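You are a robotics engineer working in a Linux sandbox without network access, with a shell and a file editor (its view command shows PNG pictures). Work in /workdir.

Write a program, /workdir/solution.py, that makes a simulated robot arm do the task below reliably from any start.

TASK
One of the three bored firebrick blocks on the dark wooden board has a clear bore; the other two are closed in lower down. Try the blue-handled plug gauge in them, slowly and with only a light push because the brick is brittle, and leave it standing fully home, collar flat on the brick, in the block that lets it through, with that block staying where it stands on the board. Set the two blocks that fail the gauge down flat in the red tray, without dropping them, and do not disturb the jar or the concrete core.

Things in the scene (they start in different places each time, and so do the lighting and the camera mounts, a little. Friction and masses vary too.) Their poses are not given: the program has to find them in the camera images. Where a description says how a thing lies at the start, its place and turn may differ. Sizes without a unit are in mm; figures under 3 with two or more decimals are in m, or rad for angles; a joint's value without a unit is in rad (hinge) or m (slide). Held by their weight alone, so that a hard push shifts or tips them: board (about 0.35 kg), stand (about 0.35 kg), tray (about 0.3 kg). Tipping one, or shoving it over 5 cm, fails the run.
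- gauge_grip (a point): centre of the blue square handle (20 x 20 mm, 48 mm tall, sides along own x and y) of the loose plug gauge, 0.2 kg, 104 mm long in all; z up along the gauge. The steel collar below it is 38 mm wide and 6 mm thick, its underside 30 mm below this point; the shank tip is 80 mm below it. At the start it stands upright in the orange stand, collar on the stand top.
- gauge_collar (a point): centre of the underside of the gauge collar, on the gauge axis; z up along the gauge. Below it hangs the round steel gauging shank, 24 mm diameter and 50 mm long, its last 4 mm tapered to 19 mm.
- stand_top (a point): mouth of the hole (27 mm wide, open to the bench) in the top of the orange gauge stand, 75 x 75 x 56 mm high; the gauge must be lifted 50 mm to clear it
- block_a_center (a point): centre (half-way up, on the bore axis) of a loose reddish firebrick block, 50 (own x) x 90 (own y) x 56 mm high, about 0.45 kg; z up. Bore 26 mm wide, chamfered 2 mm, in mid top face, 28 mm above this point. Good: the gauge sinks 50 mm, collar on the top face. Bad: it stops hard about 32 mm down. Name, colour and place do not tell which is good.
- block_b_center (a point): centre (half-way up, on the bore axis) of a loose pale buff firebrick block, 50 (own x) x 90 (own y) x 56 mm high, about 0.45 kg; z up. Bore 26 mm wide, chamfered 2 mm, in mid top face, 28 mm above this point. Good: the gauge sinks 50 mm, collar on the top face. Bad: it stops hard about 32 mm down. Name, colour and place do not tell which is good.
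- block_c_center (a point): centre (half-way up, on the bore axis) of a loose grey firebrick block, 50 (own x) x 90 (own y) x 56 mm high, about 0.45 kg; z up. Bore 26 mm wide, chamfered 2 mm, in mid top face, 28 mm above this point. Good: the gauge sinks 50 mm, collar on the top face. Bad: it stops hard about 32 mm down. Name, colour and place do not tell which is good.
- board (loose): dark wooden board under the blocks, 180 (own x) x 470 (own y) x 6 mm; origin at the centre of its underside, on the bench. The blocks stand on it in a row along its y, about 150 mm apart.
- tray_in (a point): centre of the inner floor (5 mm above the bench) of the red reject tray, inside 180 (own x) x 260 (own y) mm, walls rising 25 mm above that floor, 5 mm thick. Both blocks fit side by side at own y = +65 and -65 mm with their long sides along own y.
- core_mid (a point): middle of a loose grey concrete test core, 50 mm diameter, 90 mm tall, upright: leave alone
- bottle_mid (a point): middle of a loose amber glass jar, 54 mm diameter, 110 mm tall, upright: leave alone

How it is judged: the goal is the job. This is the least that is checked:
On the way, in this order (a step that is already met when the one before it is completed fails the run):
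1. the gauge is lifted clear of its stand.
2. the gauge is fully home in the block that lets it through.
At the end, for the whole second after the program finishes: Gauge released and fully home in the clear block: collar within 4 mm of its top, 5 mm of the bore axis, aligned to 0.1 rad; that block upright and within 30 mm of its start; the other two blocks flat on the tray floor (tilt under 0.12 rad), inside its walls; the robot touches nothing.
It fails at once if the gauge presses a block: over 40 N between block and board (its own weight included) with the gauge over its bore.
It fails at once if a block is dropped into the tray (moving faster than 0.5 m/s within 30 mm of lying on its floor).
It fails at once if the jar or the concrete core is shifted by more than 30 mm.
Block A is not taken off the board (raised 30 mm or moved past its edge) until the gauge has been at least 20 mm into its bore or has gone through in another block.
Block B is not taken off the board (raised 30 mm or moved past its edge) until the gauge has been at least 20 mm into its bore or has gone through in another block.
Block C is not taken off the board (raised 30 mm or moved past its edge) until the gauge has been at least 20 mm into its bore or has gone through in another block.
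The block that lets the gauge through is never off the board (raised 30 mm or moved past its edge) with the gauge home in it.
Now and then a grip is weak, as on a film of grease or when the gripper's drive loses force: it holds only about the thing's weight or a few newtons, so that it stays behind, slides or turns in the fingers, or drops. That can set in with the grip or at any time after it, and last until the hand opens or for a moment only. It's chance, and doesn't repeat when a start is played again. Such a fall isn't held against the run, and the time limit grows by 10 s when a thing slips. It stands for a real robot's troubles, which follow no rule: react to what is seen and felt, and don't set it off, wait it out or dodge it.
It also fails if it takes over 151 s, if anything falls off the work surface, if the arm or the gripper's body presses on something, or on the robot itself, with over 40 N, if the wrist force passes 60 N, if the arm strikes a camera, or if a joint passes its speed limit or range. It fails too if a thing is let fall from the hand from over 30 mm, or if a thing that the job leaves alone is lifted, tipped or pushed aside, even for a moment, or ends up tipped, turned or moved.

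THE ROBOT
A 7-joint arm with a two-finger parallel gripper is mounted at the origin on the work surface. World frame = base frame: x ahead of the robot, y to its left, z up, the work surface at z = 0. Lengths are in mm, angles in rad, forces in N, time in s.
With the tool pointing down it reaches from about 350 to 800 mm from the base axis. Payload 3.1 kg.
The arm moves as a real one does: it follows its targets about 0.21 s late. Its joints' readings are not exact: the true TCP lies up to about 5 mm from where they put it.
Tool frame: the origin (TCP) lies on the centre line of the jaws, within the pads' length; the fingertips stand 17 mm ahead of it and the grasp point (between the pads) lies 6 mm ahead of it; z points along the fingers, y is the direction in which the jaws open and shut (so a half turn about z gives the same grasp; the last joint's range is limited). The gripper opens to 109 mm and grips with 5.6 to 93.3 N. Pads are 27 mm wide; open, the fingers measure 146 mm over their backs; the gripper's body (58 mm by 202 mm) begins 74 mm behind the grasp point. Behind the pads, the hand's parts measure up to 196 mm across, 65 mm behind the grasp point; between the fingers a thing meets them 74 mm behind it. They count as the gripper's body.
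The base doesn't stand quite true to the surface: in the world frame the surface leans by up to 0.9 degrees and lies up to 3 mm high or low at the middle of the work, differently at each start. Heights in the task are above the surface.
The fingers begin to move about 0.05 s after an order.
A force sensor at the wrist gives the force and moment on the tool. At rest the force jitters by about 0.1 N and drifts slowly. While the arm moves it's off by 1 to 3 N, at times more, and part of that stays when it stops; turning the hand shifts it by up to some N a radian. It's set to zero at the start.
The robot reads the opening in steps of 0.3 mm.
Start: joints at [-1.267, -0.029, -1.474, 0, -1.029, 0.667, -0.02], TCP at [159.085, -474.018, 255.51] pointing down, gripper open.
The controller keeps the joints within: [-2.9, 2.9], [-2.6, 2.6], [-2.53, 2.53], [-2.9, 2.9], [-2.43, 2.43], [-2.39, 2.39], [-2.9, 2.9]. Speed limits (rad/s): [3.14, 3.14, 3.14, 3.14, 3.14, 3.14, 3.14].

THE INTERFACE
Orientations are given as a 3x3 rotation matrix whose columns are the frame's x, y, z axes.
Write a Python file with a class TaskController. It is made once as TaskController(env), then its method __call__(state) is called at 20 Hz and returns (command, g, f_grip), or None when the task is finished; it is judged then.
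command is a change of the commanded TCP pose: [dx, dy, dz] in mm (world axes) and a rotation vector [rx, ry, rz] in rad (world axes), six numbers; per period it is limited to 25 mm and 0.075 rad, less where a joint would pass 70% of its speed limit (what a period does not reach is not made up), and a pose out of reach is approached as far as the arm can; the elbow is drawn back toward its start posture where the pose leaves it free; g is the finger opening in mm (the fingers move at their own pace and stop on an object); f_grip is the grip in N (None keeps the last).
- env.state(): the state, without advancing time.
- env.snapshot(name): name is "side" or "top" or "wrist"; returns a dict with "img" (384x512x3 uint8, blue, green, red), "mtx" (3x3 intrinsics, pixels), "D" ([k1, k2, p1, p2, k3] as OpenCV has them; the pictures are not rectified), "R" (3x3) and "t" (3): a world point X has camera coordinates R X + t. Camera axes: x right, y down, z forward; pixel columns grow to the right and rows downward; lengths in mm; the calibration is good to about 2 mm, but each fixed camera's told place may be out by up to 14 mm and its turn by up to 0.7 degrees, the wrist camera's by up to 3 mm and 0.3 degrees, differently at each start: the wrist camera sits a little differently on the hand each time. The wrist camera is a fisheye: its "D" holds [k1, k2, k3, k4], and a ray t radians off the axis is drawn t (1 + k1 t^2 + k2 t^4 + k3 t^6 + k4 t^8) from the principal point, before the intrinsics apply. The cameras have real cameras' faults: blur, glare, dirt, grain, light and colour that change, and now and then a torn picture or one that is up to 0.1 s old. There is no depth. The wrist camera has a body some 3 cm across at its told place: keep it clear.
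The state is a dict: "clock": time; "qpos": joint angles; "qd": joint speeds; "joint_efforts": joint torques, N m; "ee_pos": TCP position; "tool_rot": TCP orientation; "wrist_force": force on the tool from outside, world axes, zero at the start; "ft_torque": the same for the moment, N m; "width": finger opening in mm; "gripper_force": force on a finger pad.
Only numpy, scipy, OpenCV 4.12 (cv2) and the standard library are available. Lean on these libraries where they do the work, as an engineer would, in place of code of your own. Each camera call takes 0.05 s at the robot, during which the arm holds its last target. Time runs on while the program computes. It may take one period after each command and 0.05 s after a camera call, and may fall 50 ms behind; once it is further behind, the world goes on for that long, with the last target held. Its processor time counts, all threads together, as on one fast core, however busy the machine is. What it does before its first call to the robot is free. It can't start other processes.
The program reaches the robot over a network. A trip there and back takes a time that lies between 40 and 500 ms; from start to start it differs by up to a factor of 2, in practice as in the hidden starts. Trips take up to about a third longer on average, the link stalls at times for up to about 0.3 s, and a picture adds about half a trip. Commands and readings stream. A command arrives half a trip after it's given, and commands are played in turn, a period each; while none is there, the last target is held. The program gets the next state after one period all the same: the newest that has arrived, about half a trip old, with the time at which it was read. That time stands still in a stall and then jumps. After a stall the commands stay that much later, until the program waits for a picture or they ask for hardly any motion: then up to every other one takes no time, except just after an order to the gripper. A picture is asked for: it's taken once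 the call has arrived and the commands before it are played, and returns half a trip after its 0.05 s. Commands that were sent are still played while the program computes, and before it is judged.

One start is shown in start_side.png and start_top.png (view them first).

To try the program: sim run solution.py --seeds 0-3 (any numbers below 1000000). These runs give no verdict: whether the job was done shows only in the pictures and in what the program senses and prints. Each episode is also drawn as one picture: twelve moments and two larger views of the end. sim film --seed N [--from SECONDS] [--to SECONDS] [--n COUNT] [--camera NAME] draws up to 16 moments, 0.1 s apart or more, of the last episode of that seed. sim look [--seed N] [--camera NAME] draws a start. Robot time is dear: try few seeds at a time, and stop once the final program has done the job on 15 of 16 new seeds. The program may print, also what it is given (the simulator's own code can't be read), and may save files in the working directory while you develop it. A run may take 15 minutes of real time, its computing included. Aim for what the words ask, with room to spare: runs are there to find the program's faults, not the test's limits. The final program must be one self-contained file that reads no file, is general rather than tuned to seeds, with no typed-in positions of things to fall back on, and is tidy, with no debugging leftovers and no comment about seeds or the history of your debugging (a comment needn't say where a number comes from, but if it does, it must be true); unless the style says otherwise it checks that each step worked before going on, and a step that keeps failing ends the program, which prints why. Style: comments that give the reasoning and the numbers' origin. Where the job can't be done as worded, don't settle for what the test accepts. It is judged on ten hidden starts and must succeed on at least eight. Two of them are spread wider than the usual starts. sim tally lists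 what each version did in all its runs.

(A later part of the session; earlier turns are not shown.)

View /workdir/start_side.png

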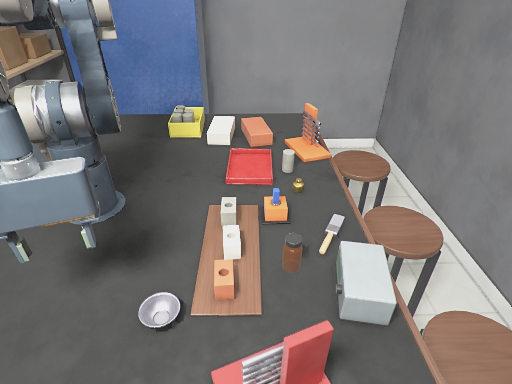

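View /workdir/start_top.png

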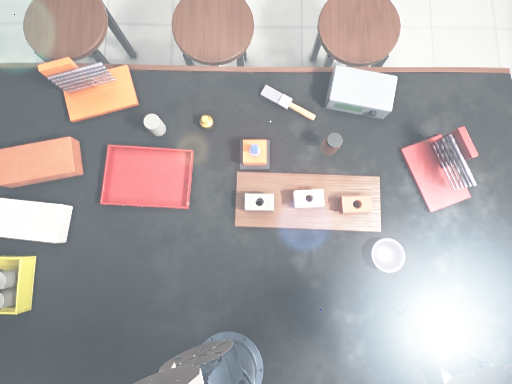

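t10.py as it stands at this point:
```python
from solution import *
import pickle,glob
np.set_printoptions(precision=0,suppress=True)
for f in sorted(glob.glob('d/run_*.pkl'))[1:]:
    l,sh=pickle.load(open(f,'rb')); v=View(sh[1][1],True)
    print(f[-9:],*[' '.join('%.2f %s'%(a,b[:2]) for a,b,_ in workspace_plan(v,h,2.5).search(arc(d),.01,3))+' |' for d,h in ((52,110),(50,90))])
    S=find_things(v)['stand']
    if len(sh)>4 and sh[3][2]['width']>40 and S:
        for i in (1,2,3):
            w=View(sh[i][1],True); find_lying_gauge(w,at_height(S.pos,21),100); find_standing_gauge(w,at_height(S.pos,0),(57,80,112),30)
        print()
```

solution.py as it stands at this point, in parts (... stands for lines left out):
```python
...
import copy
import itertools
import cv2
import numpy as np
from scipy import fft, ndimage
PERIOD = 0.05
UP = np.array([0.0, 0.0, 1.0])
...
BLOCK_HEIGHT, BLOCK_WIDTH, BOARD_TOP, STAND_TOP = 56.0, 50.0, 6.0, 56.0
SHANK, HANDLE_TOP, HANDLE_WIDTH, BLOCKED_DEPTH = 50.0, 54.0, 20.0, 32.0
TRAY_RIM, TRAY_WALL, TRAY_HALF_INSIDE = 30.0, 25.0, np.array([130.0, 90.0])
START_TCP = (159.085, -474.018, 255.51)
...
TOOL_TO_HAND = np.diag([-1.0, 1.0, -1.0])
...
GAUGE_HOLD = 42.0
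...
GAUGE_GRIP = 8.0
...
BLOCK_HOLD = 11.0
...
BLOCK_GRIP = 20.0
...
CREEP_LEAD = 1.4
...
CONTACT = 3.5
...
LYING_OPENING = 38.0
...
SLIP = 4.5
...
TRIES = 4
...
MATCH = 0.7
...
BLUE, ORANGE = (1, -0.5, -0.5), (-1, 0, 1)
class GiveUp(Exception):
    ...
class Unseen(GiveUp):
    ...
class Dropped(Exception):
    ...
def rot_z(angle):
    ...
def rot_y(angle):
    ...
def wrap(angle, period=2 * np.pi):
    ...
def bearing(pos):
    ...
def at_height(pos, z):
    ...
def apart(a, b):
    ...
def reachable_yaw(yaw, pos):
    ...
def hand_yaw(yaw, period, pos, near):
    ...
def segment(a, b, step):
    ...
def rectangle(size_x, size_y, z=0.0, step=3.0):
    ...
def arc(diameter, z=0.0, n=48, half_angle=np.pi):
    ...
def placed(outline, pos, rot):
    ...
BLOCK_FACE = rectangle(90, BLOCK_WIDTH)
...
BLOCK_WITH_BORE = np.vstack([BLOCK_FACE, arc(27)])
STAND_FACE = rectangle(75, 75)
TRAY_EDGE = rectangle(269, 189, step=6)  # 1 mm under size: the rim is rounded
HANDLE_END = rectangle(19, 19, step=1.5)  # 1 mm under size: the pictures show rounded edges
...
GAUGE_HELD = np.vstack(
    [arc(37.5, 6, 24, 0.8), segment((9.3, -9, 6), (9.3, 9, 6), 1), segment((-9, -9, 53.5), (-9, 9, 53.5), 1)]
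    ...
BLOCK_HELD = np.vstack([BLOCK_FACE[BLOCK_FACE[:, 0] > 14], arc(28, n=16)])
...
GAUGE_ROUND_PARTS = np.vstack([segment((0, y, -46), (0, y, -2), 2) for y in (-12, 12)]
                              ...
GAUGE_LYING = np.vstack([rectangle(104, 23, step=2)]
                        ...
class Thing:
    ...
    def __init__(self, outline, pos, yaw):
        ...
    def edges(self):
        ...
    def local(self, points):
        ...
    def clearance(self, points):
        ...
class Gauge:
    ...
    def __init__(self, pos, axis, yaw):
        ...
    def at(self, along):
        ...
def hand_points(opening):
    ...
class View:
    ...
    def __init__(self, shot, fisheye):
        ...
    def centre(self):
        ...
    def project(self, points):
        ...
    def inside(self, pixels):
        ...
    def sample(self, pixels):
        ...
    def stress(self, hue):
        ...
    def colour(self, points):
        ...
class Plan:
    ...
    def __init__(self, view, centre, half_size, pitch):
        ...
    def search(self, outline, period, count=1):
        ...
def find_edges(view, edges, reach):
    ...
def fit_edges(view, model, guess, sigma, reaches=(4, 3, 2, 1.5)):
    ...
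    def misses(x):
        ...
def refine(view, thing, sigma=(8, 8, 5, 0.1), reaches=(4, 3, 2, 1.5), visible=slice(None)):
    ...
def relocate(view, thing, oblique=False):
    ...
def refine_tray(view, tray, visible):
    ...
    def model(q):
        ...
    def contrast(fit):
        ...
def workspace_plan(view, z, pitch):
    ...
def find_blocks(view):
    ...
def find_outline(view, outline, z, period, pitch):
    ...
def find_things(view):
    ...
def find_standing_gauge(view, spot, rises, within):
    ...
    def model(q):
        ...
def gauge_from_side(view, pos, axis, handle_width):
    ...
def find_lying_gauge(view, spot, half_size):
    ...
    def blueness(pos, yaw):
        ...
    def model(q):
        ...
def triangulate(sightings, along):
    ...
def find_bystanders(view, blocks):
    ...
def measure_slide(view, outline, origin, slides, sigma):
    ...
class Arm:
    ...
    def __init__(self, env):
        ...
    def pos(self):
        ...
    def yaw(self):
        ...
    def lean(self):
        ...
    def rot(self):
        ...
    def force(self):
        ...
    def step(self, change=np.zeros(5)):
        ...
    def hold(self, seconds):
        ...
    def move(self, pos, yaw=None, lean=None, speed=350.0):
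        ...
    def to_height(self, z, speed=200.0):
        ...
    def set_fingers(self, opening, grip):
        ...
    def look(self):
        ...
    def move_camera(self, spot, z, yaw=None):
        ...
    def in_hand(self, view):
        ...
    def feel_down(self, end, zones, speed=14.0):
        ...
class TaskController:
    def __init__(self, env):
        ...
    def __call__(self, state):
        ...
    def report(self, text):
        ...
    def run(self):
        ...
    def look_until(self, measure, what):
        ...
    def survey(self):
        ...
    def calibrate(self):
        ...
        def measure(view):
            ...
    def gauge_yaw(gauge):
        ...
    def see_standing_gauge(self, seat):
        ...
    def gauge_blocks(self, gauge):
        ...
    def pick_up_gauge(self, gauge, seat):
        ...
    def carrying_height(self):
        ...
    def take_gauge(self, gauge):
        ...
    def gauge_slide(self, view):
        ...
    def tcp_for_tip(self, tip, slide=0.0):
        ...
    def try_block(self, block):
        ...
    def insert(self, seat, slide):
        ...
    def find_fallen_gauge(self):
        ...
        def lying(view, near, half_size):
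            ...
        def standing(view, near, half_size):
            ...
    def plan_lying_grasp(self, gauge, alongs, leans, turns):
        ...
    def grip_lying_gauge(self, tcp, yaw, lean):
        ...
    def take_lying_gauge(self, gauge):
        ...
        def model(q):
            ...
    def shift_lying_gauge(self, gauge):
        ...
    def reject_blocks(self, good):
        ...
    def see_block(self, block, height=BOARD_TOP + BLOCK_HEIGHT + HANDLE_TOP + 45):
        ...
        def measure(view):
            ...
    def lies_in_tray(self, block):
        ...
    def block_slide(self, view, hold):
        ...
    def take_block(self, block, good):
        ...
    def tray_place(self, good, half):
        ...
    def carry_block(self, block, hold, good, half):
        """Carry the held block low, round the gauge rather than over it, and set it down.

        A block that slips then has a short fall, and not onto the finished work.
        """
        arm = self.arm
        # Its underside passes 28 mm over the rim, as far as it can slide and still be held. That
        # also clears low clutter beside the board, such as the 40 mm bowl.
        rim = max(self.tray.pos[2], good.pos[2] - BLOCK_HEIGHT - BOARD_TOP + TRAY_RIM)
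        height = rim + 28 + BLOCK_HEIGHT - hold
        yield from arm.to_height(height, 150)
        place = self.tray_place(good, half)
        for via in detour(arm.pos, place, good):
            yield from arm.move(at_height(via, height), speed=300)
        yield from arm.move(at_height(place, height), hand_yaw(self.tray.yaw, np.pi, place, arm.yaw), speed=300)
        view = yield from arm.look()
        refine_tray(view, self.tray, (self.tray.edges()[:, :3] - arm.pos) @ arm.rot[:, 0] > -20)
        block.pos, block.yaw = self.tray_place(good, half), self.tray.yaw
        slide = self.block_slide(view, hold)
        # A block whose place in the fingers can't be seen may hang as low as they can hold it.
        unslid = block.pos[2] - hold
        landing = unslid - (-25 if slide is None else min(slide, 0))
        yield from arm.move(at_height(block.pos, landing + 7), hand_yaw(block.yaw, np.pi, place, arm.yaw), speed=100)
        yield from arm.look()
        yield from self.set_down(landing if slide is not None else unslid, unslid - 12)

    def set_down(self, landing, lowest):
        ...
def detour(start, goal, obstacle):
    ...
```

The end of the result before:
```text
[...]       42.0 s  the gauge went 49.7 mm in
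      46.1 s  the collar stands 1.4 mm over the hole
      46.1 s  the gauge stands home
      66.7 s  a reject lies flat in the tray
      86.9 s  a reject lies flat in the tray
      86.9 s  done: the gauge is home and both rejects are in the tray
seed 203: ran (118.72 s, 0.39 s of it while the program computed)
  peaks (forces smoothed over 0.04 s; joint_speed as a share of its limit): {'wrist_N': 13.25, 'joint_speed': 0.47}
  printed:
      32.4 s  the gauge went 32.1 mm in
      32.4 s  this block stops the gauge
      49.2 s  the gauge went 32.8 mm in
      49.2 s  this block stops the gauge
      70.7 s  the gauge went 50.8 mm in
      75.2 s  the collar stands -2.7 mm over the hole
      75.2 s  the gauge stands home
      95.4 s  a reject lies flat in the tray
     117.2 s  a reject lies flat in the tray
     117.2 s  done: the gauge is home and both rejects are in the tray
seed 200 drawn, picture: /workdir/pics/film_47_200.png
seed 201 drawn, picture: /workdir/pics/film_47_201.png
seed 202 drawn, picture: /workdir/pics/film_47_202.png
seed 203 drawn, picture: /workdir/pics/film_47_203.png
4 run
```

```bash
cd /workdir && cat > ends.py <<'E'
import sys,glob,cv2,numpy as np,os
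I=[]
for s in sys.argv[1:]:
    f=max(glob.glob('pics/film_*_%s.png'%s),key=os.path.getmtime); im=cv2.imread(f)[675:].copy()
    cv2.putText(im,s,(520,30),0,.9,(0,255,0),2); I.append(im)
cv2.imwrite('m.png',np.vstack(I))
E
python3 ends.py 200 201 202 203
```

View /workdir/m.png

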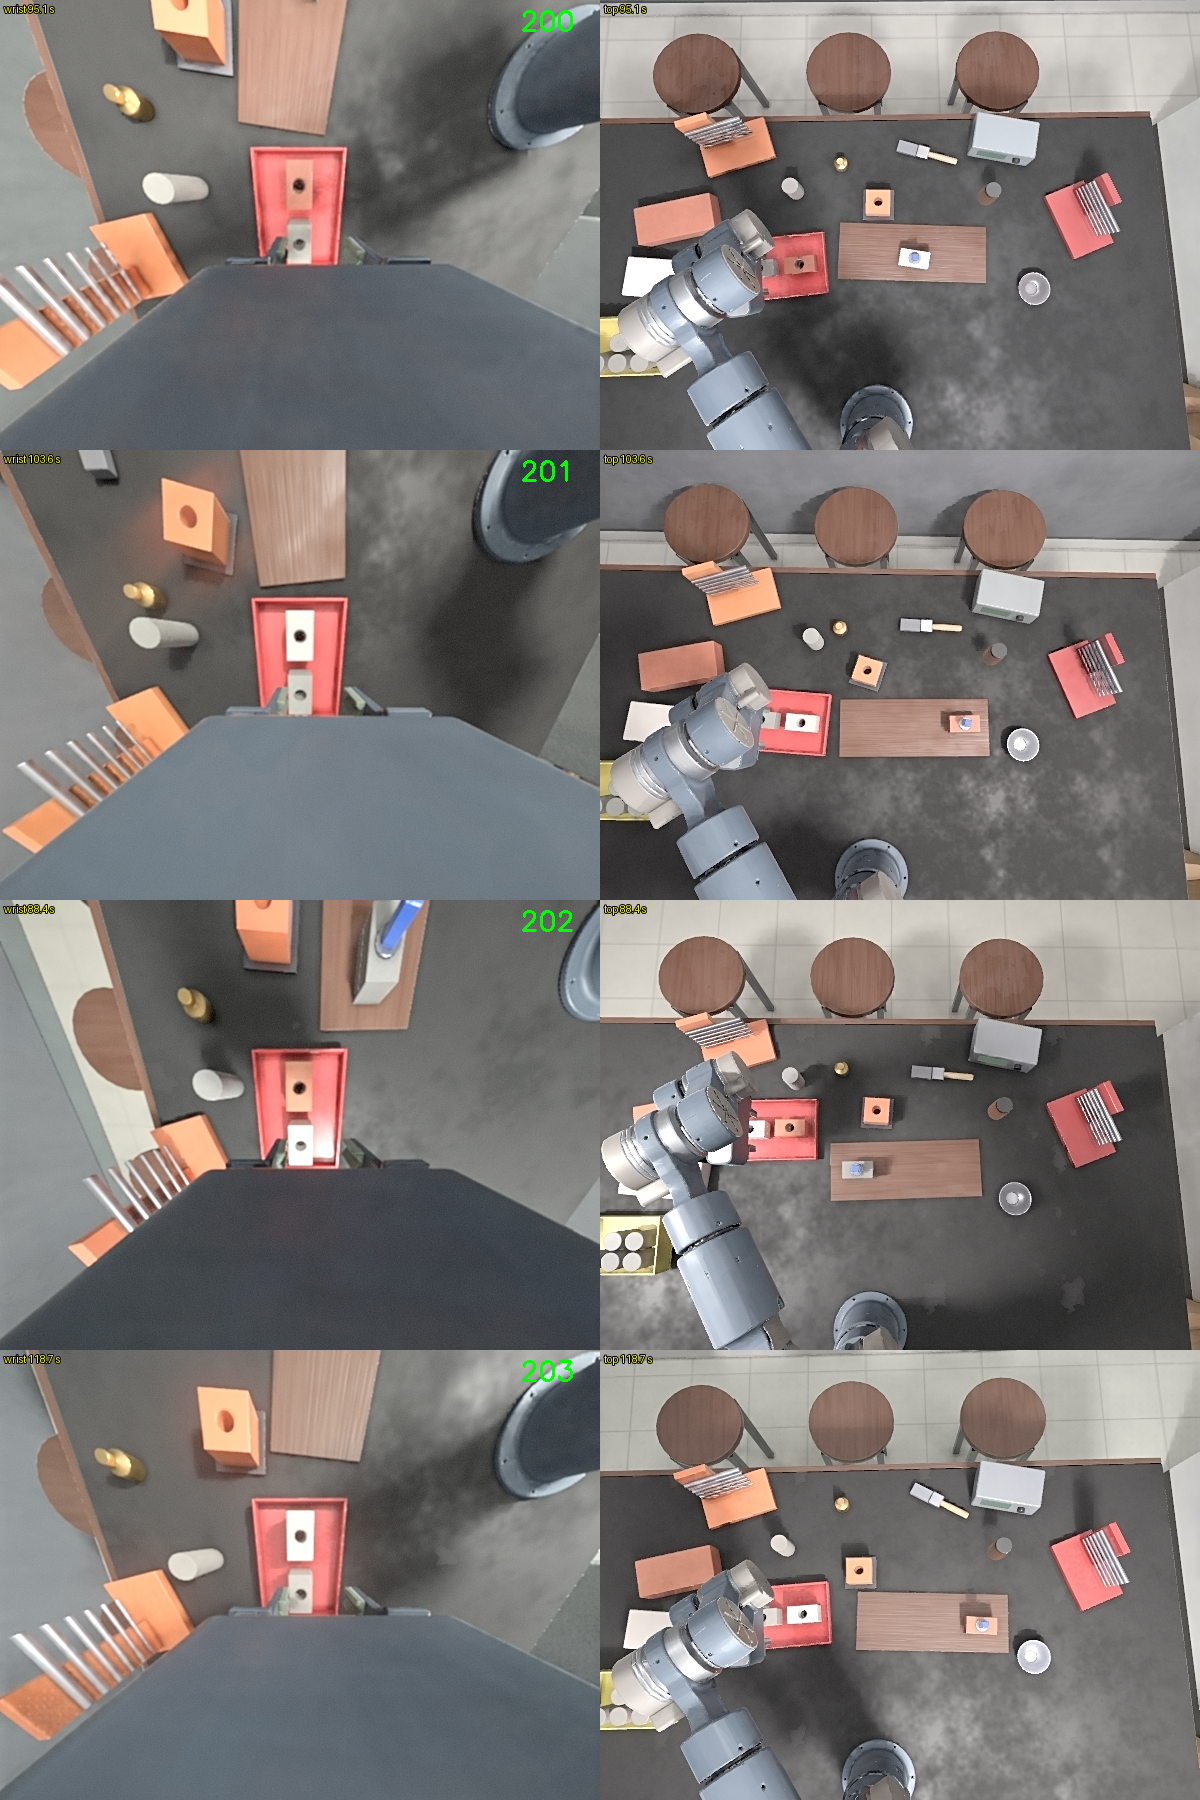

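```bash
cd /workdir && sim run solution.py --seeds 204-207; python3 ends.py 204 205 206 207
```

View /workdir/m.png

```text
seed 204: ran (109.58 s, 0.43 s of it while the program computed)
  peaks (forces smoothed over 0.04 s; joint_speed as a share of its limit): {'wrist_N': 11.93, 'joint_speed': 0.46}
  printed:
      31.3 s  the gauge went 32.5 mm in
      31.3 s  this block stops the gauge
      51.9 s  the gauge went 50.5 mm in
      56.3 s  the collar stands -0.9 mm over the hole
      56.3 s  the gauge stands home
      76.7 s  a reject lies flat in the tray
      85.6 s  the block did not come along
     108.1 s  a reject lies flat in the tray
     108.1 s  done: the gauge is home and both rejects are in the tray
seed 205: ran (108.02 s, 0.4 s of it while the program computed)
  peaks (forces smoothed over 0.04 s; joint_speed as a share of its limit): {'wrist_N': 11.7, 'joint_speed': 0.47}
  printed:
      15.4 s  the gauge has left the fingers
      19.4 s  the collar stands -1.5 mm over the hole
      38.8 s  the gauge went 32.9 mm in
      38.8 s  this block stops the gauge
      58.9 s  the gauge went 50.1 mm in
      63.2 s  the collar stands 1.5 mm over the hole
      63.2 s  the gauge stands home
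      84.0 s  a reject lies flat in the tray
     106.5 s  a reject lies flat in the tray
     106.5 s  done: the gauge is home and both rejects are in the tray
seed 206: ran (86.42 s, 0.42 s of it while the program computed)
  peaks (forces smoothed over 0.04 s; joint_speed as a share of its limit): {'wrist_N': 11.64, 'joint_speed': 0.46}
  printed:
      36.4 s  the gauge went 50.6 mm in
      40.7 s  the collar stands -0.7 mm over the hole
      40.7 s  the gauge stands home
      62.2 s  a reject lies flat in the tray
      84.9 s  a reject lies flat in the tray
      84.9 s  done: the gauge is home and both rejects are in the tray
seed 207: ran (111.77 s, 0.37 s of it while the program computed)
  peaks (forces smoothed over 0.04 s; joint_speed as a share of its limit): {'wrist_N': 10.04, 'joint_speed': 0.47}
  printed:
      29.4 s  the gauge went 33.6 mm in
      29.4 s  this block stops the gauge
      44.2 s  the gauge went 32.6 mm in
      44.2 s  this block stops the gauge
      63.4 s  the gauge went 50.3 mm in
      67.5 s  the collar stands -2.1 mm over the hole
      67.5 s  the gauge stands home
      87.8 s  a reject lies flat in the tray
     110.3 s  a reject lies flat in the tray
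     110.3 s  done: the gauge is home and both rejects are in the tray
seed 204 drawn, picture: /workdir/pics/film_51_204.png
seed 205 drawn, picture: /workdir/pics/film_51_205.png
seed 206 drawn, picture: /workdir/pics/film_51_206.png
seed 207 drawn, picture: /workdir/pics/film_51_207.png
4 run
```

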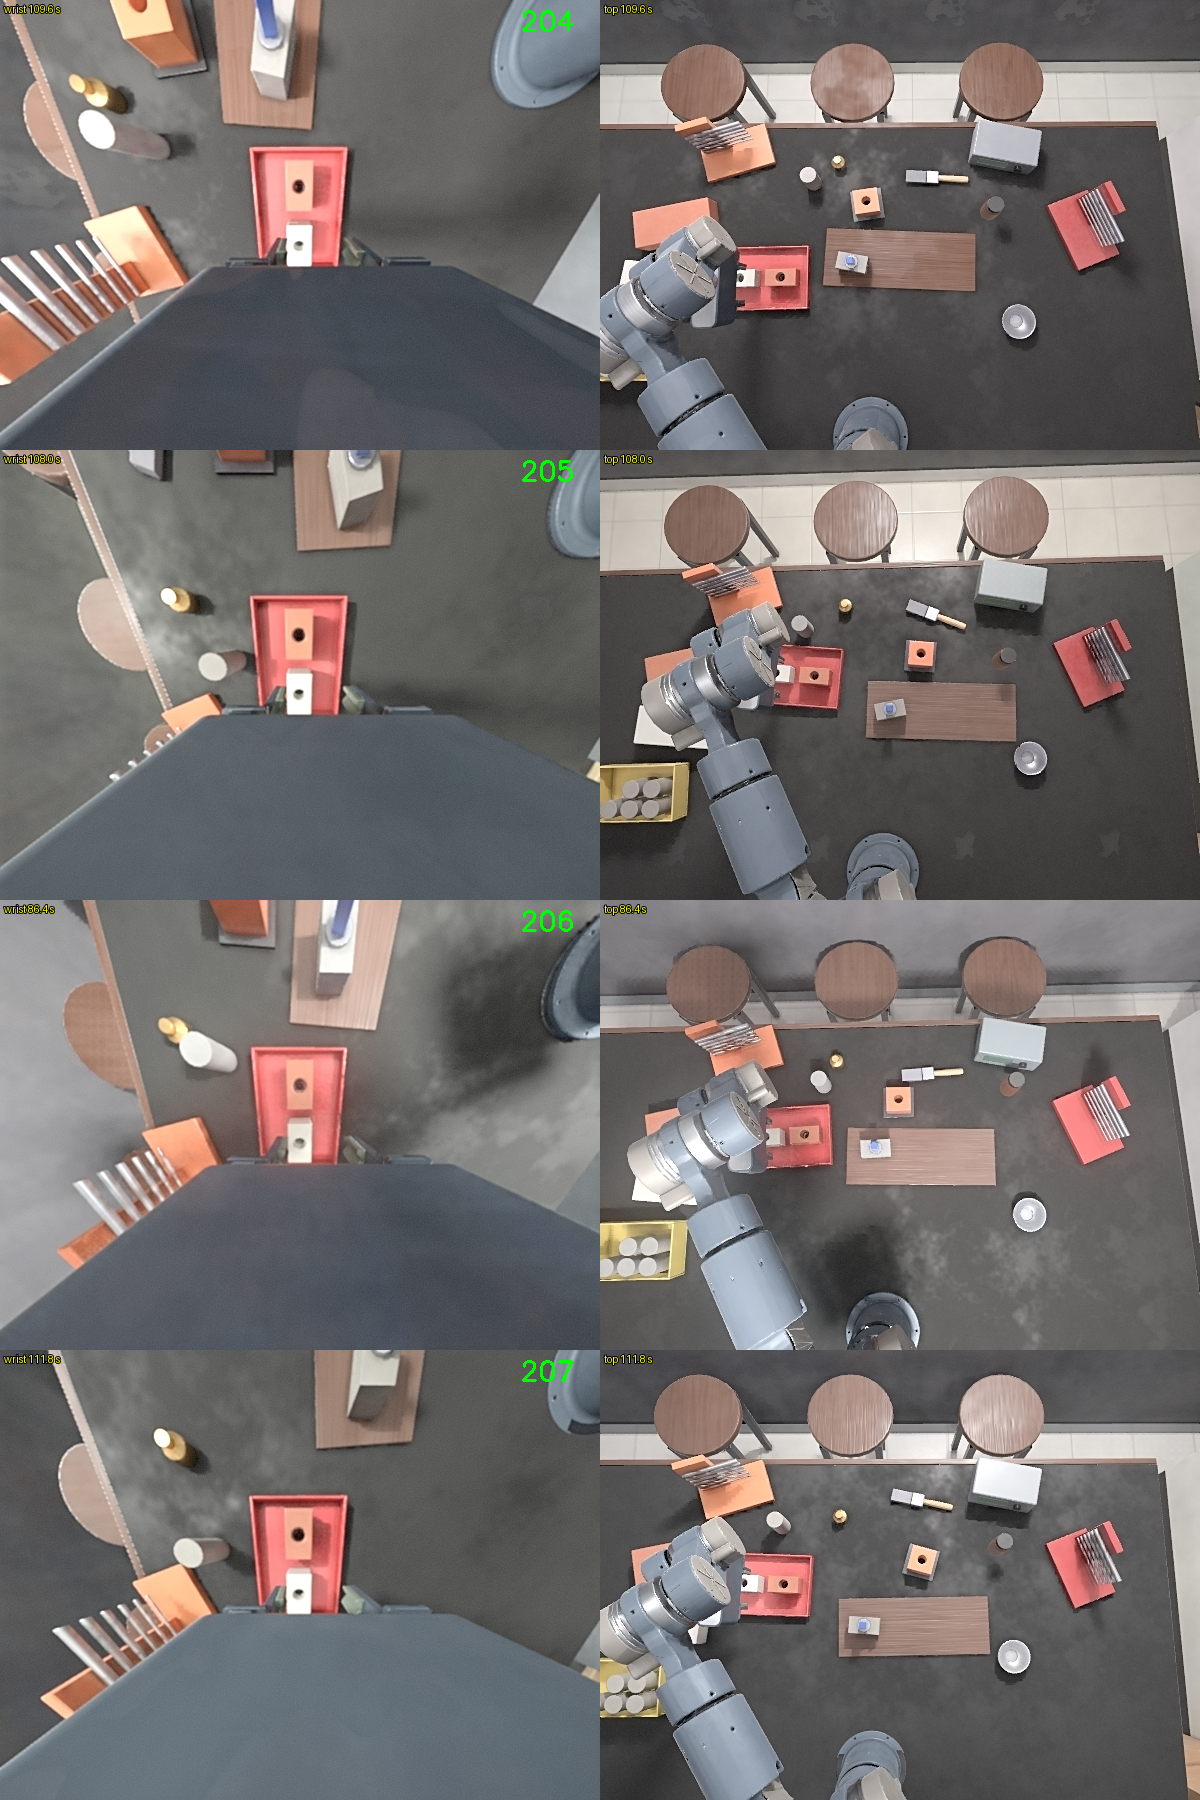

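```bash
cd /workdir && sim film --seed 205 --from 13.6 --to 15.8 --n 12 --camera wrist; ls -t pics | head -2; cp pics/$(ls -t pics | head -1) m.png
```

View /workdir/m.png

```text
picture: /workdir/pics/part_0_205.png
part_0_205.png
film_51_207.png
```

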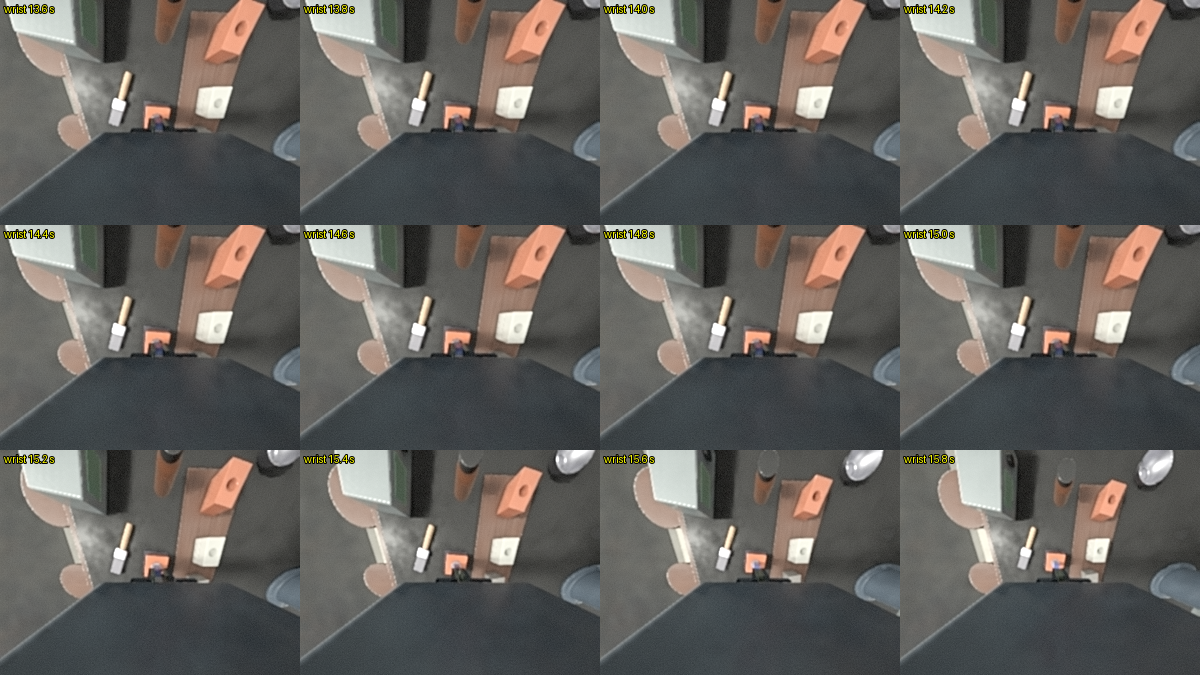

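```bash
cd /workdir && sim run solution.py --seeds 208-211; python3 ends.py 208 209 210 211
```

View /workdir/m.png

```text
seed 208: ran (88.87 s, 0.42 s of it while the program computed)
  peaks (forces smoothed over 0.04 s; joint_speed as a share of its limit): {'wrist_N': 12.41, 'joint_speed': 0.47}
  printed:
      27.7 s  the gauge went 33.0 mm in
      27.7 s  this block stops the gauge
      45.1 s  the gauge went 50.3 mm in
      49.0 s  the collar stands -0.1 mm over the hole
      49.0 s  the gauge stands home
      66.3 s  a reject lies flat in the tray
      87.4 s  a reject lies flat in the tray
      87.4 s  done: the gauge is home and both rejects are in the tray
seed 209: ran (106.73 s, 0.38 s of it while the program computed)
  peaks (forces smoothed over 0.04 s; joint_speed as a share of its limit): {'wrist_N': 10.39, 'joint_speed': 0.46}
  printed:
      33.0 s  the gauge went 32.9 mm in
      33.0 s  this block stops the gauge
      55.2 s  the gauge went 51.6 mm in
      59.9 s  the collar stands -3.0 mm over the hole
      59.9 s  the gauge stands home
      80.6 s  a reject lies flat in the tray
     105.1 s  a reject lies flat in the tray
     105.1 s  done: the gauge is home and both rejects are in the tray
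seed 210: ran (87.35 s, 0.35 s of it while the program computed)
  peaks (forces smoothed over 0.04 s; joint_speed as a share of its limit): {'wrist_N': 12.19, 'joint_speed': 0.46}
  printed:
      36.4 s  the gauge went 50.1 mm in
      40.8 s  the collar stands 0.7 mm over the hole
      40.8 s  the gauge stands home
      62.7 s  a reject lies flat in the tray
      85.8 s  a reject lies flat in the tray
      85.8 s  done: the gauge is home and both rejects are in the tray
seed 211: ran (123.8 s, 0.38 s of it while the program computed)
  peaks (forces smoothed over 0.04 s; joint_speed as a share of its limit): {'wrist_N': 13.36, 'joint_speed': 0.47}
  printed:
      33.3 s  the gauge went 32.4 mm in
      33.3 s  this block stops the gauge
      51.1 s  the gauge went 33.3 mm in
      51.1 s  this block stops the gauge
      73.3 s  the gauge went 50.7 mm in
      77.8 s  the collar stands -2.0 mm over the hole
      77.8 s  the gauge stands home
      98.9 s  a reject lies flat in the tray
     122.2 s  a reject lies flat in the tray
     122.2 s  done: the gauge is home and both rejects are in the tray
seed 208 drawn, picture: /workdir/pics/film_55_208.png
seed 209 drawn, picture: /workdir/pics/film_55_209.png
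seed 210 drawn, picture: /workdir/pics/film_55_210.png
seed 211 drawn, picture: /workdir/pics/film_55_211.png
4 run
```

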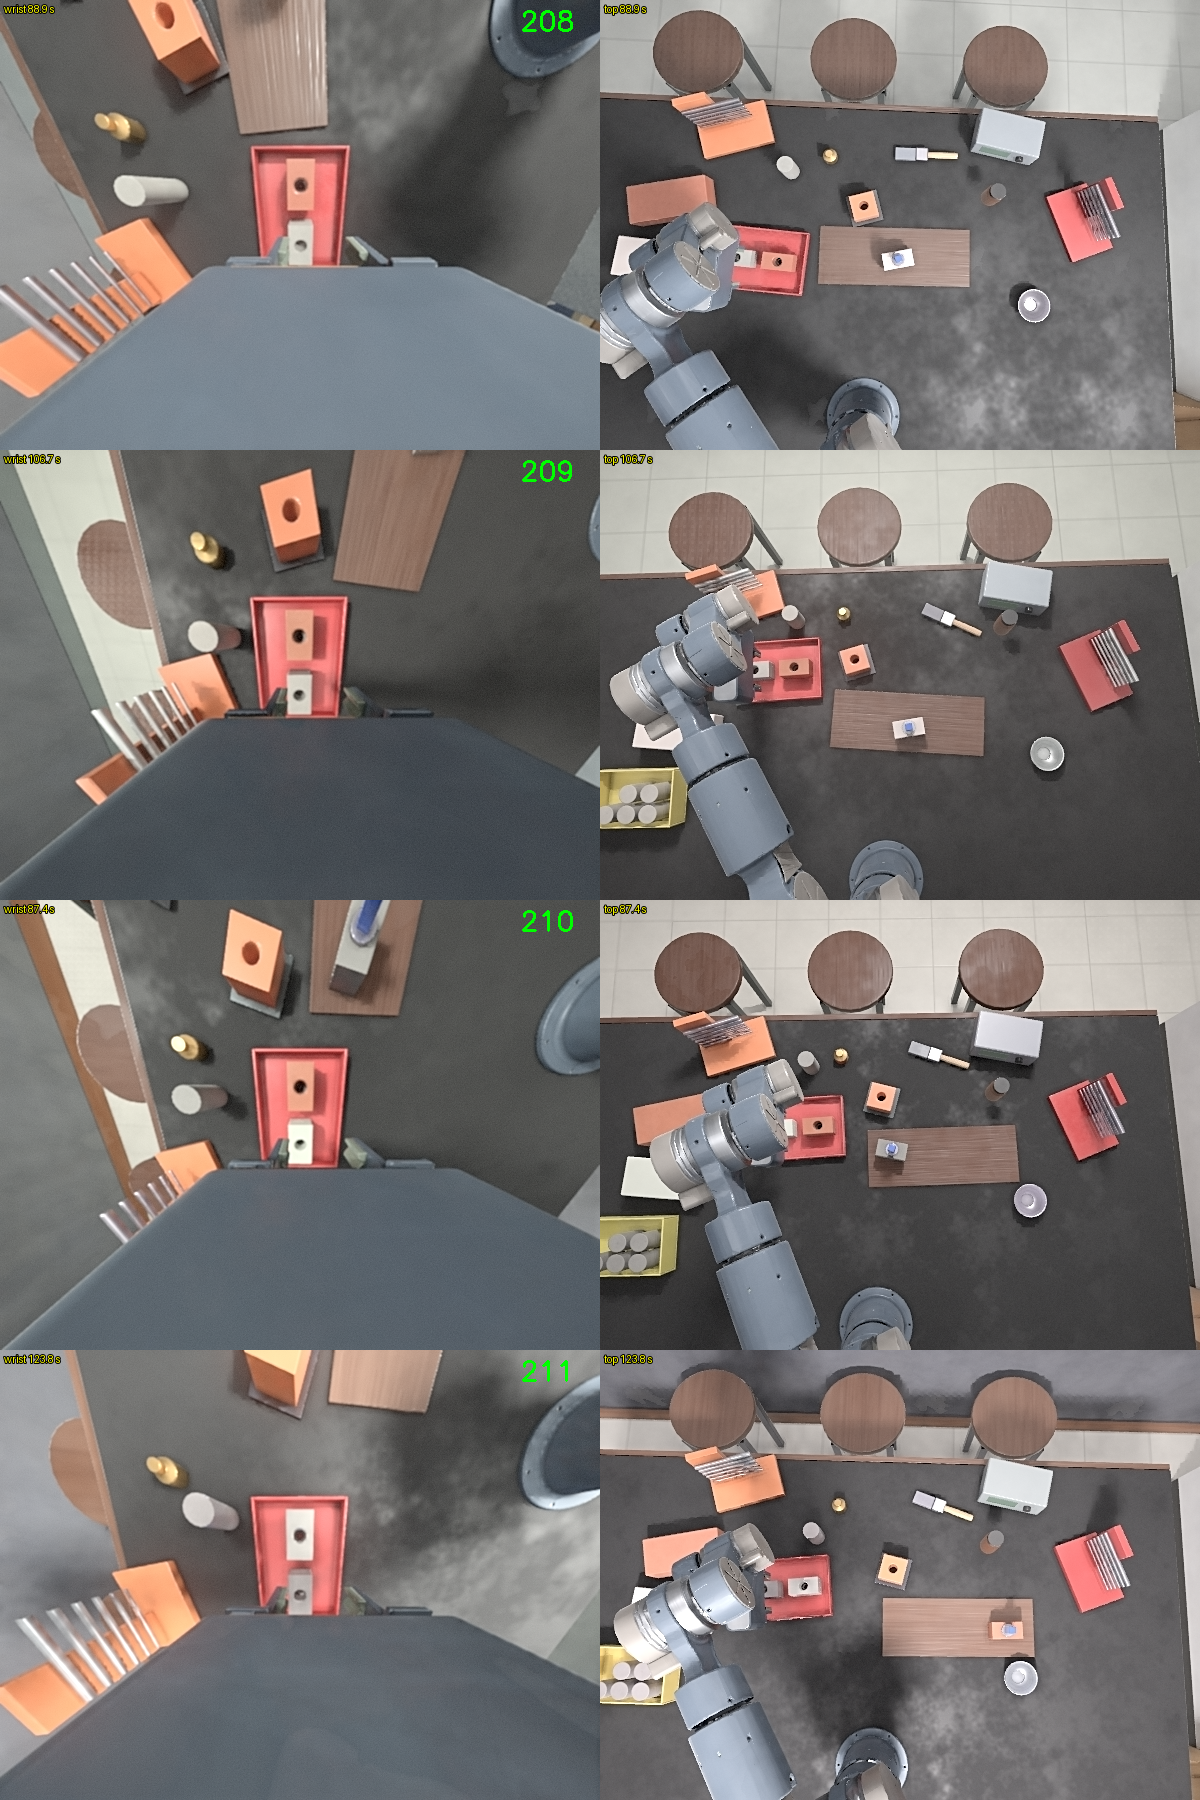

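```bash
cd /workdir && cat > off4.py <<'E'
import pickle,glob,numpy as np
exec(open('solution.py').read())
seen=set()
for f in sorted(glob.glob('d/run_*.pkl')):
    l,sh=pickle.load(open(f,'rb'))
    Z=[s[2]['ee_pos'][2] for s in sh]; s0=[i for i,z in enumerate(Z) if abs(z-350)<3 and sh[i][0]=='wrist'][0]
    v=View(sh[s0][1],True); th=find_things(v)
    if not all(th.values()): continue
    st,tr,B=th['stand'],th['tray'],th['blocks']; k=tuple((st.pos[:2]/12).round())
    if k in seen: continue
    seen.add(k); by=find_bystanders(v,B); out=[]; o2=[]
    for good in B:
        m=999;m2=999
        for b,half in zip(sorted((b for b in B if b is not good),key=lambda b:apart(b.pos,tr.pos)),(1,-1)):
            ax=rot_z(tr.yaw)[:,0]; ax*=np.sign(ax@(tr.pos-good.pos)); pl=tr.pos+half*60*ax
            P=[b.pos,*detour(b.pos,pl,good),pl]
            for a,c in zip(P,P[1:]):
                for p in np.linspace(a,c,30):
                    e=placed(BLOCK_FACE,at_height(p,0),rot_z(b.yaw))[:,:3]
                    m=min(m,np.abs(st.local(e)[:,:2]).max(axis=1).min()-37.5)
                    m2=min([m2]+[np.hypot(*(e-t.pos)[:,:2].T).min()-27 for t in by])
        out.append(round(m)); o2.append(round(m2))
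    print(f[-10:],'stand',st.pos[:2].round(),'tray',tr.pos[:2].round(),'mid',B[1].pos[:2].round(),out,o2)
E
python3 off4.py
```

```text
185062.pkl stand [685.  62.] tray [444. 332.] mid [490. -75.] [98, 103, 98] [148, 148, 190]
187174.pkl stand [ 618. -250.] tray [560. 264.] mid [ 440. -240.] [67, 121, 92] [130, 140, 140]
187233.pkl stand [ 645. -128.] tray [524. 292.] mid [ 465. -142.] [79, 119, 109] [151, 144, 144]
187537.pkl stand [610. -15.] tray [488. 212.] mid [ 450. -172.] [72, 90, 90] [156, 156, 158]
187551.pkl stand [662.  10.] tray [448. 332.] mid [532. -58.] [49, 109, 49] [144, 144, 181]
190370.pkl stand [ 690. -185.] tray [492. 292.] mid [ 518. -160.] [101, 91, 91] [93, 56, 71]
191429.pkl stand [668.  78.] tray [612. 344.] mid [478. -85.] [28, 54, 78] [102, 112, 112]
191495.pkl stand [628. -78.] tray [540. 244.] mid [ 445. -162.] [58, 74, 122] [90, 57, 57]
191524.pkl stand [ 670. -252.] tray [420. 268.] mid [ 520. -278.] [77, 102, 80] [179, 183, 179]
191533.pkl stand [ 640. -120.] tray [388. 276.] mid [ 432. -172.] [123, 123, 138] [252, 165, 165]
192575.pkl stand [ 618. -125.] tray [500. 300.] mid [ 440. -150.] [99, 129, 99] [166, 153, 153]
195322.pkl stand [ 678. -228.] tray [416. 296.] mid [ 498. -185.] [108, 108, 116] [182, 179, 179]
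195516.pkl stand [ 692. -108.] tray [528. 284.] mid [ 480. -212.] [105, 105, 147] [84, 84, 100]
195520.pkl stand [ 620. -150.] tray [552. 308.] mid [ 445. -150.] [68, 114, 98] [93, 77, 77]
195541.pkl stand [ 578. -112.] tray [416. 284.] mid [ 430. -160.] [59, 59, 86] [234, 229, 229]
195665.pkl stand [ 670. -235.] tray [560. 212.] mid [ 455. -235.] [98, 129, 144] [103, 103, 101]
195870.pkl stand [ 665. -128.] tray [588. 252.] mid [ 485. -158.] [81, 106, 90] [96, 70, 73]
208367.pkl stand [642. -30.] tray [420. 280.] mid [ 480. -218.] [56, 56, 117] [209, 195, 195]
212058.pkl stand [ 608. -162.] tray [508. 288.] mid [ 440. -215.] [55, 83, 108] [128, 124, 119]
212695.pkl stand [658.  55.] tray [428. 296.] mid [ 455. -145.] [107, 107, 134] [215, 210, 210]
212717.pkl stand [652. -95.] tray [532. 312.] mid [ 512. -108.] [54, 87, 73] [95, 88, 89]
212875.pkl stand [ 670. -110.] tray [620. 244.] mid [ 448. -228.] [62, 90, 121] [121, 120, 120]
219744.pkl stand [ 662. -202.] tray [588. 292.] mid [ 490. -215.] [65, 113, 108] [-6, 25, 50]
222774.pkl stand [615.  15.] tray [496. 344.] mid [440. -82.] [84, 84, 92] [161, 162, 165]
```

```bash
cd /workdir && cat > off5.py <<'E'
import pickle,glob,numpy as np,cv2
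exec(open('solution.py').read())
seen=set();T=[]
for f in sorted(glob.glob('d/run_*.pkl')):
    l,sh=pickle.load(open(f,'rb'))
    Z=[s[2]['ee_pos'][2] for s in sh]; s0=[i for i,z in enumerate(Z) if abs(z-350)<3 and sh[i][0]=='wrist'][0]
    v=View(sh[s0][1],True); th=find_things(v)
    if not all(th.values()): continue
    st,tr,B=th['stand'],th['tray'],th['blocks']; k=tuple((st.pos[:2]/12).round())
    if k in seen: continue
    seen.add(k); im=sh[s0][1]['img'].copy()
    for sc,p,_ in workspace_plan(v,100,2.5).search(arc(48),0.01,4):
        ok=sc>.62 and min(apart(p,b.pos) for b in B)>130
        q=v.project(p[None])[0].astype(int); c=(0,255,0) if ok else (0,0,255)
        cv2.circle(im,tuple(q),11,c,1); cv2.putText(im,'%.2f'%sc,tuple(q+[-12,-13]),0,.35,c)
    print(f[-10:],[t.pos[:2].round().tolist() for t in find_bystanders(v,B)])
    T.append(im[40:230,60:460])
while len(T)%4: T.append(T[0]*0)
cv2.imwrite('m.png',np.vstack([np.hstack(T[i:i+4]) for i in range(0,len(T),4)]))
E
python3 off5.py
```

View /workdir/m.png

```text
185062.pkl [[688.0, 210.0], [710.0, -360.0]]
187174.pkl [[752.0, 250.0], [690.0, -382.0]]
187233.pkl [[700.0, -332.0], [725.0, 258.0], [722.0, 145.0]]
187537.pkl [[700.0, 252.0], [708.0, -432.0]]
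187551.pkl [[678.0, 245.0], [730.0, -365.0]]
190370.pkl [[728.0, -395.0], [658.0, 212.0], [398.0, -415.0], [732.0, 115.0]]
191429.pkl [[780.0, 265.0], [750.0, -352.0], [732.0, 130.0]]
191495.pkl [[692.0, 295.0], [415.0, -428.0]]
191524.pkl [[715.0, 220.0], [728.0, -418.0]]
191533.pkl [[682.0, -382.0], [730.0, 258.0], [778.0, 88.0]]
192575.pkl [[710.0, 188.0], [715.0, -390.0]]
195322.pkl [[688.0, 245.0], [712.0, -402.0]]
195516.pkl [[675.0, 265.0], [652.0, -315.0]]
195520.pkl [[635.0, -330.0], [712.0, 252.0], [572.0, -248.0]]
195541.pkl [[710.0, 232.0], [748.0, -355.0]]
195665.pkl [[712.0, 280.0], [710.0, -372.0], [635.0, -268.0]]
195870.pkl [[752.0, 235.0], [695.0, -435.0], [425.0, -425.0], [658.0, -125.0]]
208367.pkl [[715.0, 270.0], [750.0, -422.0]]
212058.pkl [[682.0, 310.0], [735.0, -380.0]]
212695.pkl [[730.0, -372.0], [715.0, 240.0]]
212717.pkl [[688.0, 240.0], [705.0, -380.0], [412.0, -405.0], [755.0, 85.0]]
212875.pkl [[792.0, 195.0]]
219744.pkl [[618.0, 88.0], [640.0, -388.0]]
222774.pkl [[708.0, 255.0], [690.0, -325.0], [778.0, 105.0]]
```

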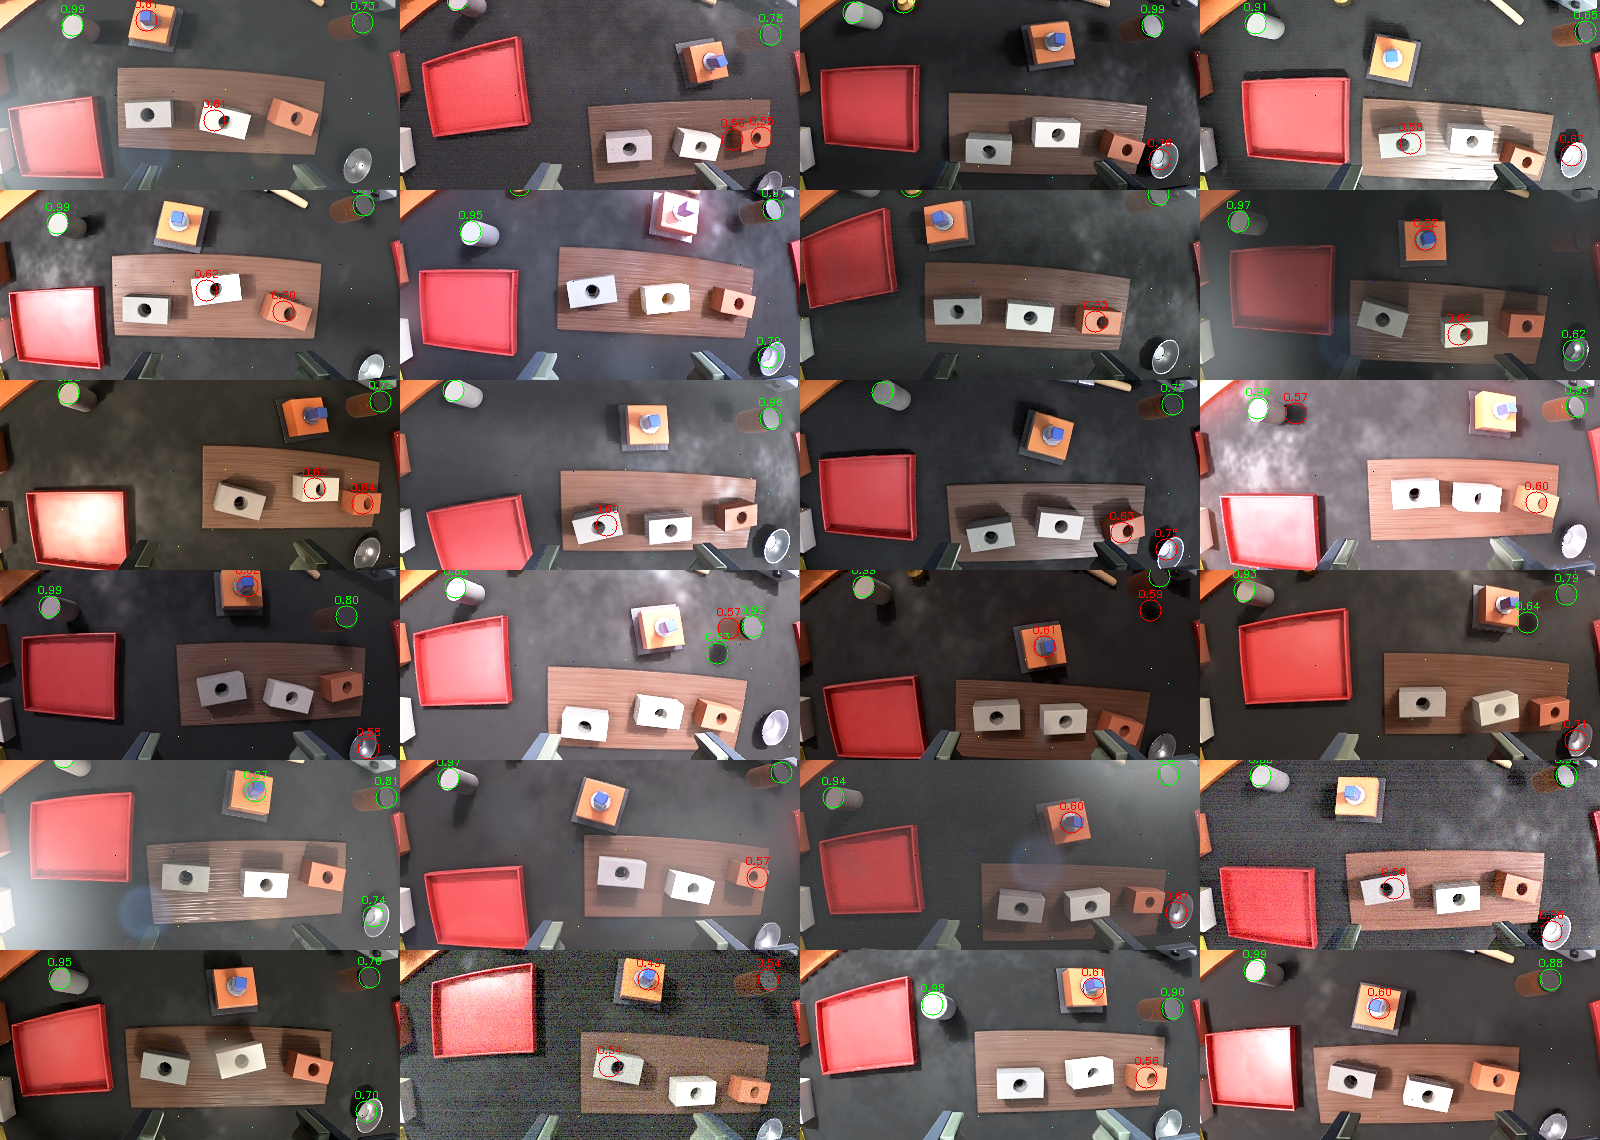

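```bash
cd /workdir && cp solution.py v47.py && cat > e.py <<'E'
exec(open('ed.py').read())
rep('''            yield from arm.move(at_height(via, height), speed=300)
''','''            yield from arm.move(at_height(via, height), speed=300)
        for via in skirt(arm.pos, place, (good, self.stand, *self.bystanders)):
            yield from arm.move(at_height(via, height), speed=300)
''')
s+='''

def skirt(start, goal, obstacles):
    """A waypoint, if one is needed, that takes a block clear of whatever stands beside the straight
    way to the tray. The bend is toward the robot, as the stand, the jar and the core are farther out."""
    start, goal = at_height(start, 0), at_height(goal, 0)
    inward = np.cross(UP, goal - start) / apart(start, goal)
    inward *= -np.sign(inward @ start)

    def room(vias):
        corners = [start, *vias, goal]
        path = np.vstack([np.linspace(a, b, 40) for a, b in zip(corners, corners[1:])])
        # 80 mm is enough: the block's half diagonal is 52. Counting in steps of 5 mm keeps a
        # trifling gain from being worth a bend.
        return min(80, *(thing.clearance(path) for thing in obstacles)) // 5

    bends = [[start + share * (goal - start) + k * inward] for k in (30, 60, 90) for share in (0.5, 0.7)]
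    return max([[], *bends], key=room)
'''
save()
E
python3 e.py && sed -i 's/P=\[b.pos,\*detour(b.pos,pl,good),pl\]/P=[b.pos,*detour(b.pos,pl,good)]; sk=skirt(P[-1],pl,(good,st,*by)); ns+=len(sk); P+=[*sk,pl]/; s/o2=\[\]$/o2=[]; ns=0; o3=[]/; s/m=999;m2=999/m=999;m2=999;m3=999/; s/^\(  *\)m2=min(/\1m3=min(m3,good.clearance(e)); m2=min(/; s/o2.append(round(m2))/o2.append(round(m2)); o3.append(round(m3))/; s/,out,o2)/,out,o2,o3,ns)/' off4.py && python3 off4.py; awk 'length>120' solution.py
```

```text
185062.pkl stand [685.  62.] tray [444. 332.] mid [490. -75.] [98, 103, 98] [148, 148, 190] [52, 24, 31] 2
187174.pkl stand [ 618. -250.] tray [560. 264.] mid [ 440. -240.] [67, 121, 92] [130, 140, 140] [54, 24, 30] 3
187233.pkl stand [ 645. -128.] tray [524. 292.] mid [ 465. -142.] [79, 119, 109] [151, 144, 144] [75, 34, 23] 3
187537.pkl stand [610. -15.] tray [488. 212.] mid [ 450. -172.] [72, 90, 90] [156, 156, 158] [54, 31, 27] 3
187551.pkl stand [662.  10.] tray [448. 332.] mid [532. -58.] [49, 109, 49] [144, 144, 181] [61, 35, 21] 3
190370.pkl stand [ 690. -185.] tray [492. 292.] mid [ 518. -160.] [101, 91, 91] [93, 56, 71] [72, 33, 30] 3
191429.pkl stand [668.  78.] tray [612. 344.] mid [478. -85.] [51, 59, 125] [112, 112, 112] [63, 29, 27] 4
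191495.pkl stand [628. -78.] tray [540. 244.] mid [ 445. -162.] [58, 74, 122] [90, 57, 57] [47, 26, 32] 3
191524.pkl stand [ 670. -252.] tray [420. 268.] mid [ 520. -278.] [77, 102, 80] [179, 183, 179] [49, 29, 26] 0
191533.pkl stand [ 640. -120.] tray [388. 276.] mid [ 432. -172.] [123, 123, 138] [252, 165, 165] [82, 32, 31] 3
192575.pkl stand [ 618. -125.] tray [500. 300.] mid [ 440. -150.] [99, 129, 99] [166, 153, 153] [59, 31, 29] 3
195322.pkl stand [ 678. -228.] tray [416. 296.] mid [ 498. -185.] [108, 108, 116] [182, 179, 179] [60, 30, 25] 1
195516.pkl stand [ 692. -108.] tray [528. 284.] mid [ 480. -212.] [105, 105, 147] [84, 84, 100] [47, 20, 33] 2
195520.pkl stand [ 620. -150.] tray [552. 308.] mid [ 445. -150.] [68, 114, 98] [93, 77, 77] [49, 26, 25] 3
195541.pkl stand [ 578. -112.] tray [416. 284.] mid [ 430. -160.] [59, 59, 86] [234, 229, 229] [50, 32, 27] 3
195665.pkl stand [ 670. -235.] tray [560. 212.] mid [ 455. -235.] [98, 129, 144] [103, 103, 101] [56, 32, 34] 3
195870.pkl stand [ 665. -128.] tray [588. 252.] mid [ 485. -158.] [81, 106, 90] [96, 70, 73] [44, 25, 30] 3
208367.pkl stand [642. -30.] tray [420. 280.] mid [ 480. -218.] [56, 56, 117] [209, 195, 195] [57, 25, 29] 0
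212058.pkl stand [ 608. -162.] tray [508. 288.] mid [ 440. -215.] [55, 83, 108] [128, 124, 119] [61, 31, 25] 3
212695.pkl stand [658.  55.] tray [428. 296.] mid [ 455. -145.] [107, 107, 134] [215, 210, 210] [41, 29, 31] 3
212717.pkl stand [652. -95.] tray [532. 312.] mid [ 512. -108.] [54, 87, 73] [95, 88, 89] [61, 34, 23] 3
212875.pkl stand [ 670. -110.] tray [620. 244.] mid [ 448. -228.] [62, 90, 134] [121, 120, 120] [66, 30, 37] 3
219744.pkl stand [ 662. -202.] tray [588. 292.] mid [ 490. -215.] [102, 122, 108] [46, 66, 72] [63, 32, 27] 6
222774.pkl stand [615.  15.] tray [496. 344.] mid [440. -82.] [84, 84, 92] [161, 162, 165] [50, 21, 29] 3
```

```bash
cd /workdir && sed -i 's/skirt(arm.pos, place, (good, self.stand, \*self.bystanders))/skirt(arm.pos, place, (self.stand, *self.bystanders))/' solution.py && sed -i 's/(good,st,\*by)/(st,*by)/' off4.py && python3 off4.py | cut -c60- && sim run solution.py --seeds 105
```

```text
.] [98, 103, 98] [148, 148, 190] [52, 24, 31] 0
-240.] [67, 121, 92] [130, 140, 140] [54, 24, 26] 0
-142.] [79, 119, 109] [151, 144, 144] [75, 34, 23] 0
72.] [72, 90, 90] [156, 156, 158] [54, 31, 26] 0
.] [49, 109, 49] [144, 144, 181] [61, 35, 21] 0
-160.] [101, 91, 91] [93, 56, 71] [72, 33, 30] 0
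.] [51, 54, 78] [112, 112, 112] [63, 29, 24] 1
62.] [58, 74, 122] [90, 57, 57] [47, 26, 28] 0
-278.] [77, 102, 80] [179, 183, 179] [49, 29, 26] 0
-172.] [123, 123, 138] [252, 165, 165] [82, 32, 31] 0
-150.] [99, 129, 99] [166, 153, 153] [59, 31, 24] 0
-185.] [108, 108, 116] [182, 179, 179] [60, 30, 25] 0
-212.] [105, 105, 147] [84, 84, 100] [47, 20, 29] 0
-150.] [68, 114, 98] [93, 77, 77] [49, 26, 25] 0
-160.] [59, 59, 86] [234, 229, 229] [50, 32, 27] 0
-235.] [98, 129, 144] [103, 103, 101] [56, 28, 23] 0
-158.] [81, 106, 90] [96, 70, 73] [44, 25, 23] 0
18.] [56, 56, 117] [209, 195, 195] [57, 25, 29] 0
-215.] [55, 83, 108] [128, 124, 119] [61, 31, 25] 0
45.] [107, 107, 134] [215, 210, 210] [41, 29, 31] 0
08.] [54, 87, 73] [95, 88, 89] [61, 34, 23] 0
-228.] [62, 90, 121] [121, 120, 120] [66, 30, 27] 0
-215.] [102, 122, 108] [46, 66, 73] [63, 32, 27] 5
.] [84, 84, 92] [161, 162, 165] [50, 21, 29] 0
seed 105: ran (75.28 s, 0.35 s of it while the program computed)
  peaks (forces smoothed over 0.04 s; joint_speed as a share of its limit): {'wrist_N': 10.19, 'joint_speed': 0.47}
  printed:
      31.6 s  the gauge went 51.6 mm in
      35.5 s  the collar stands -3.5 mm over the hole
      35.5 s  the gauge stands home
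      52.8 s  a reject lies flat in the tray
      73.8 s  a reject lies flat in the tray
      73.8 s  done: the gauge is home and both rejects are in the tray
seed 105 drawn, picture: /workdir/pics/film_56_105.png
1 run
```

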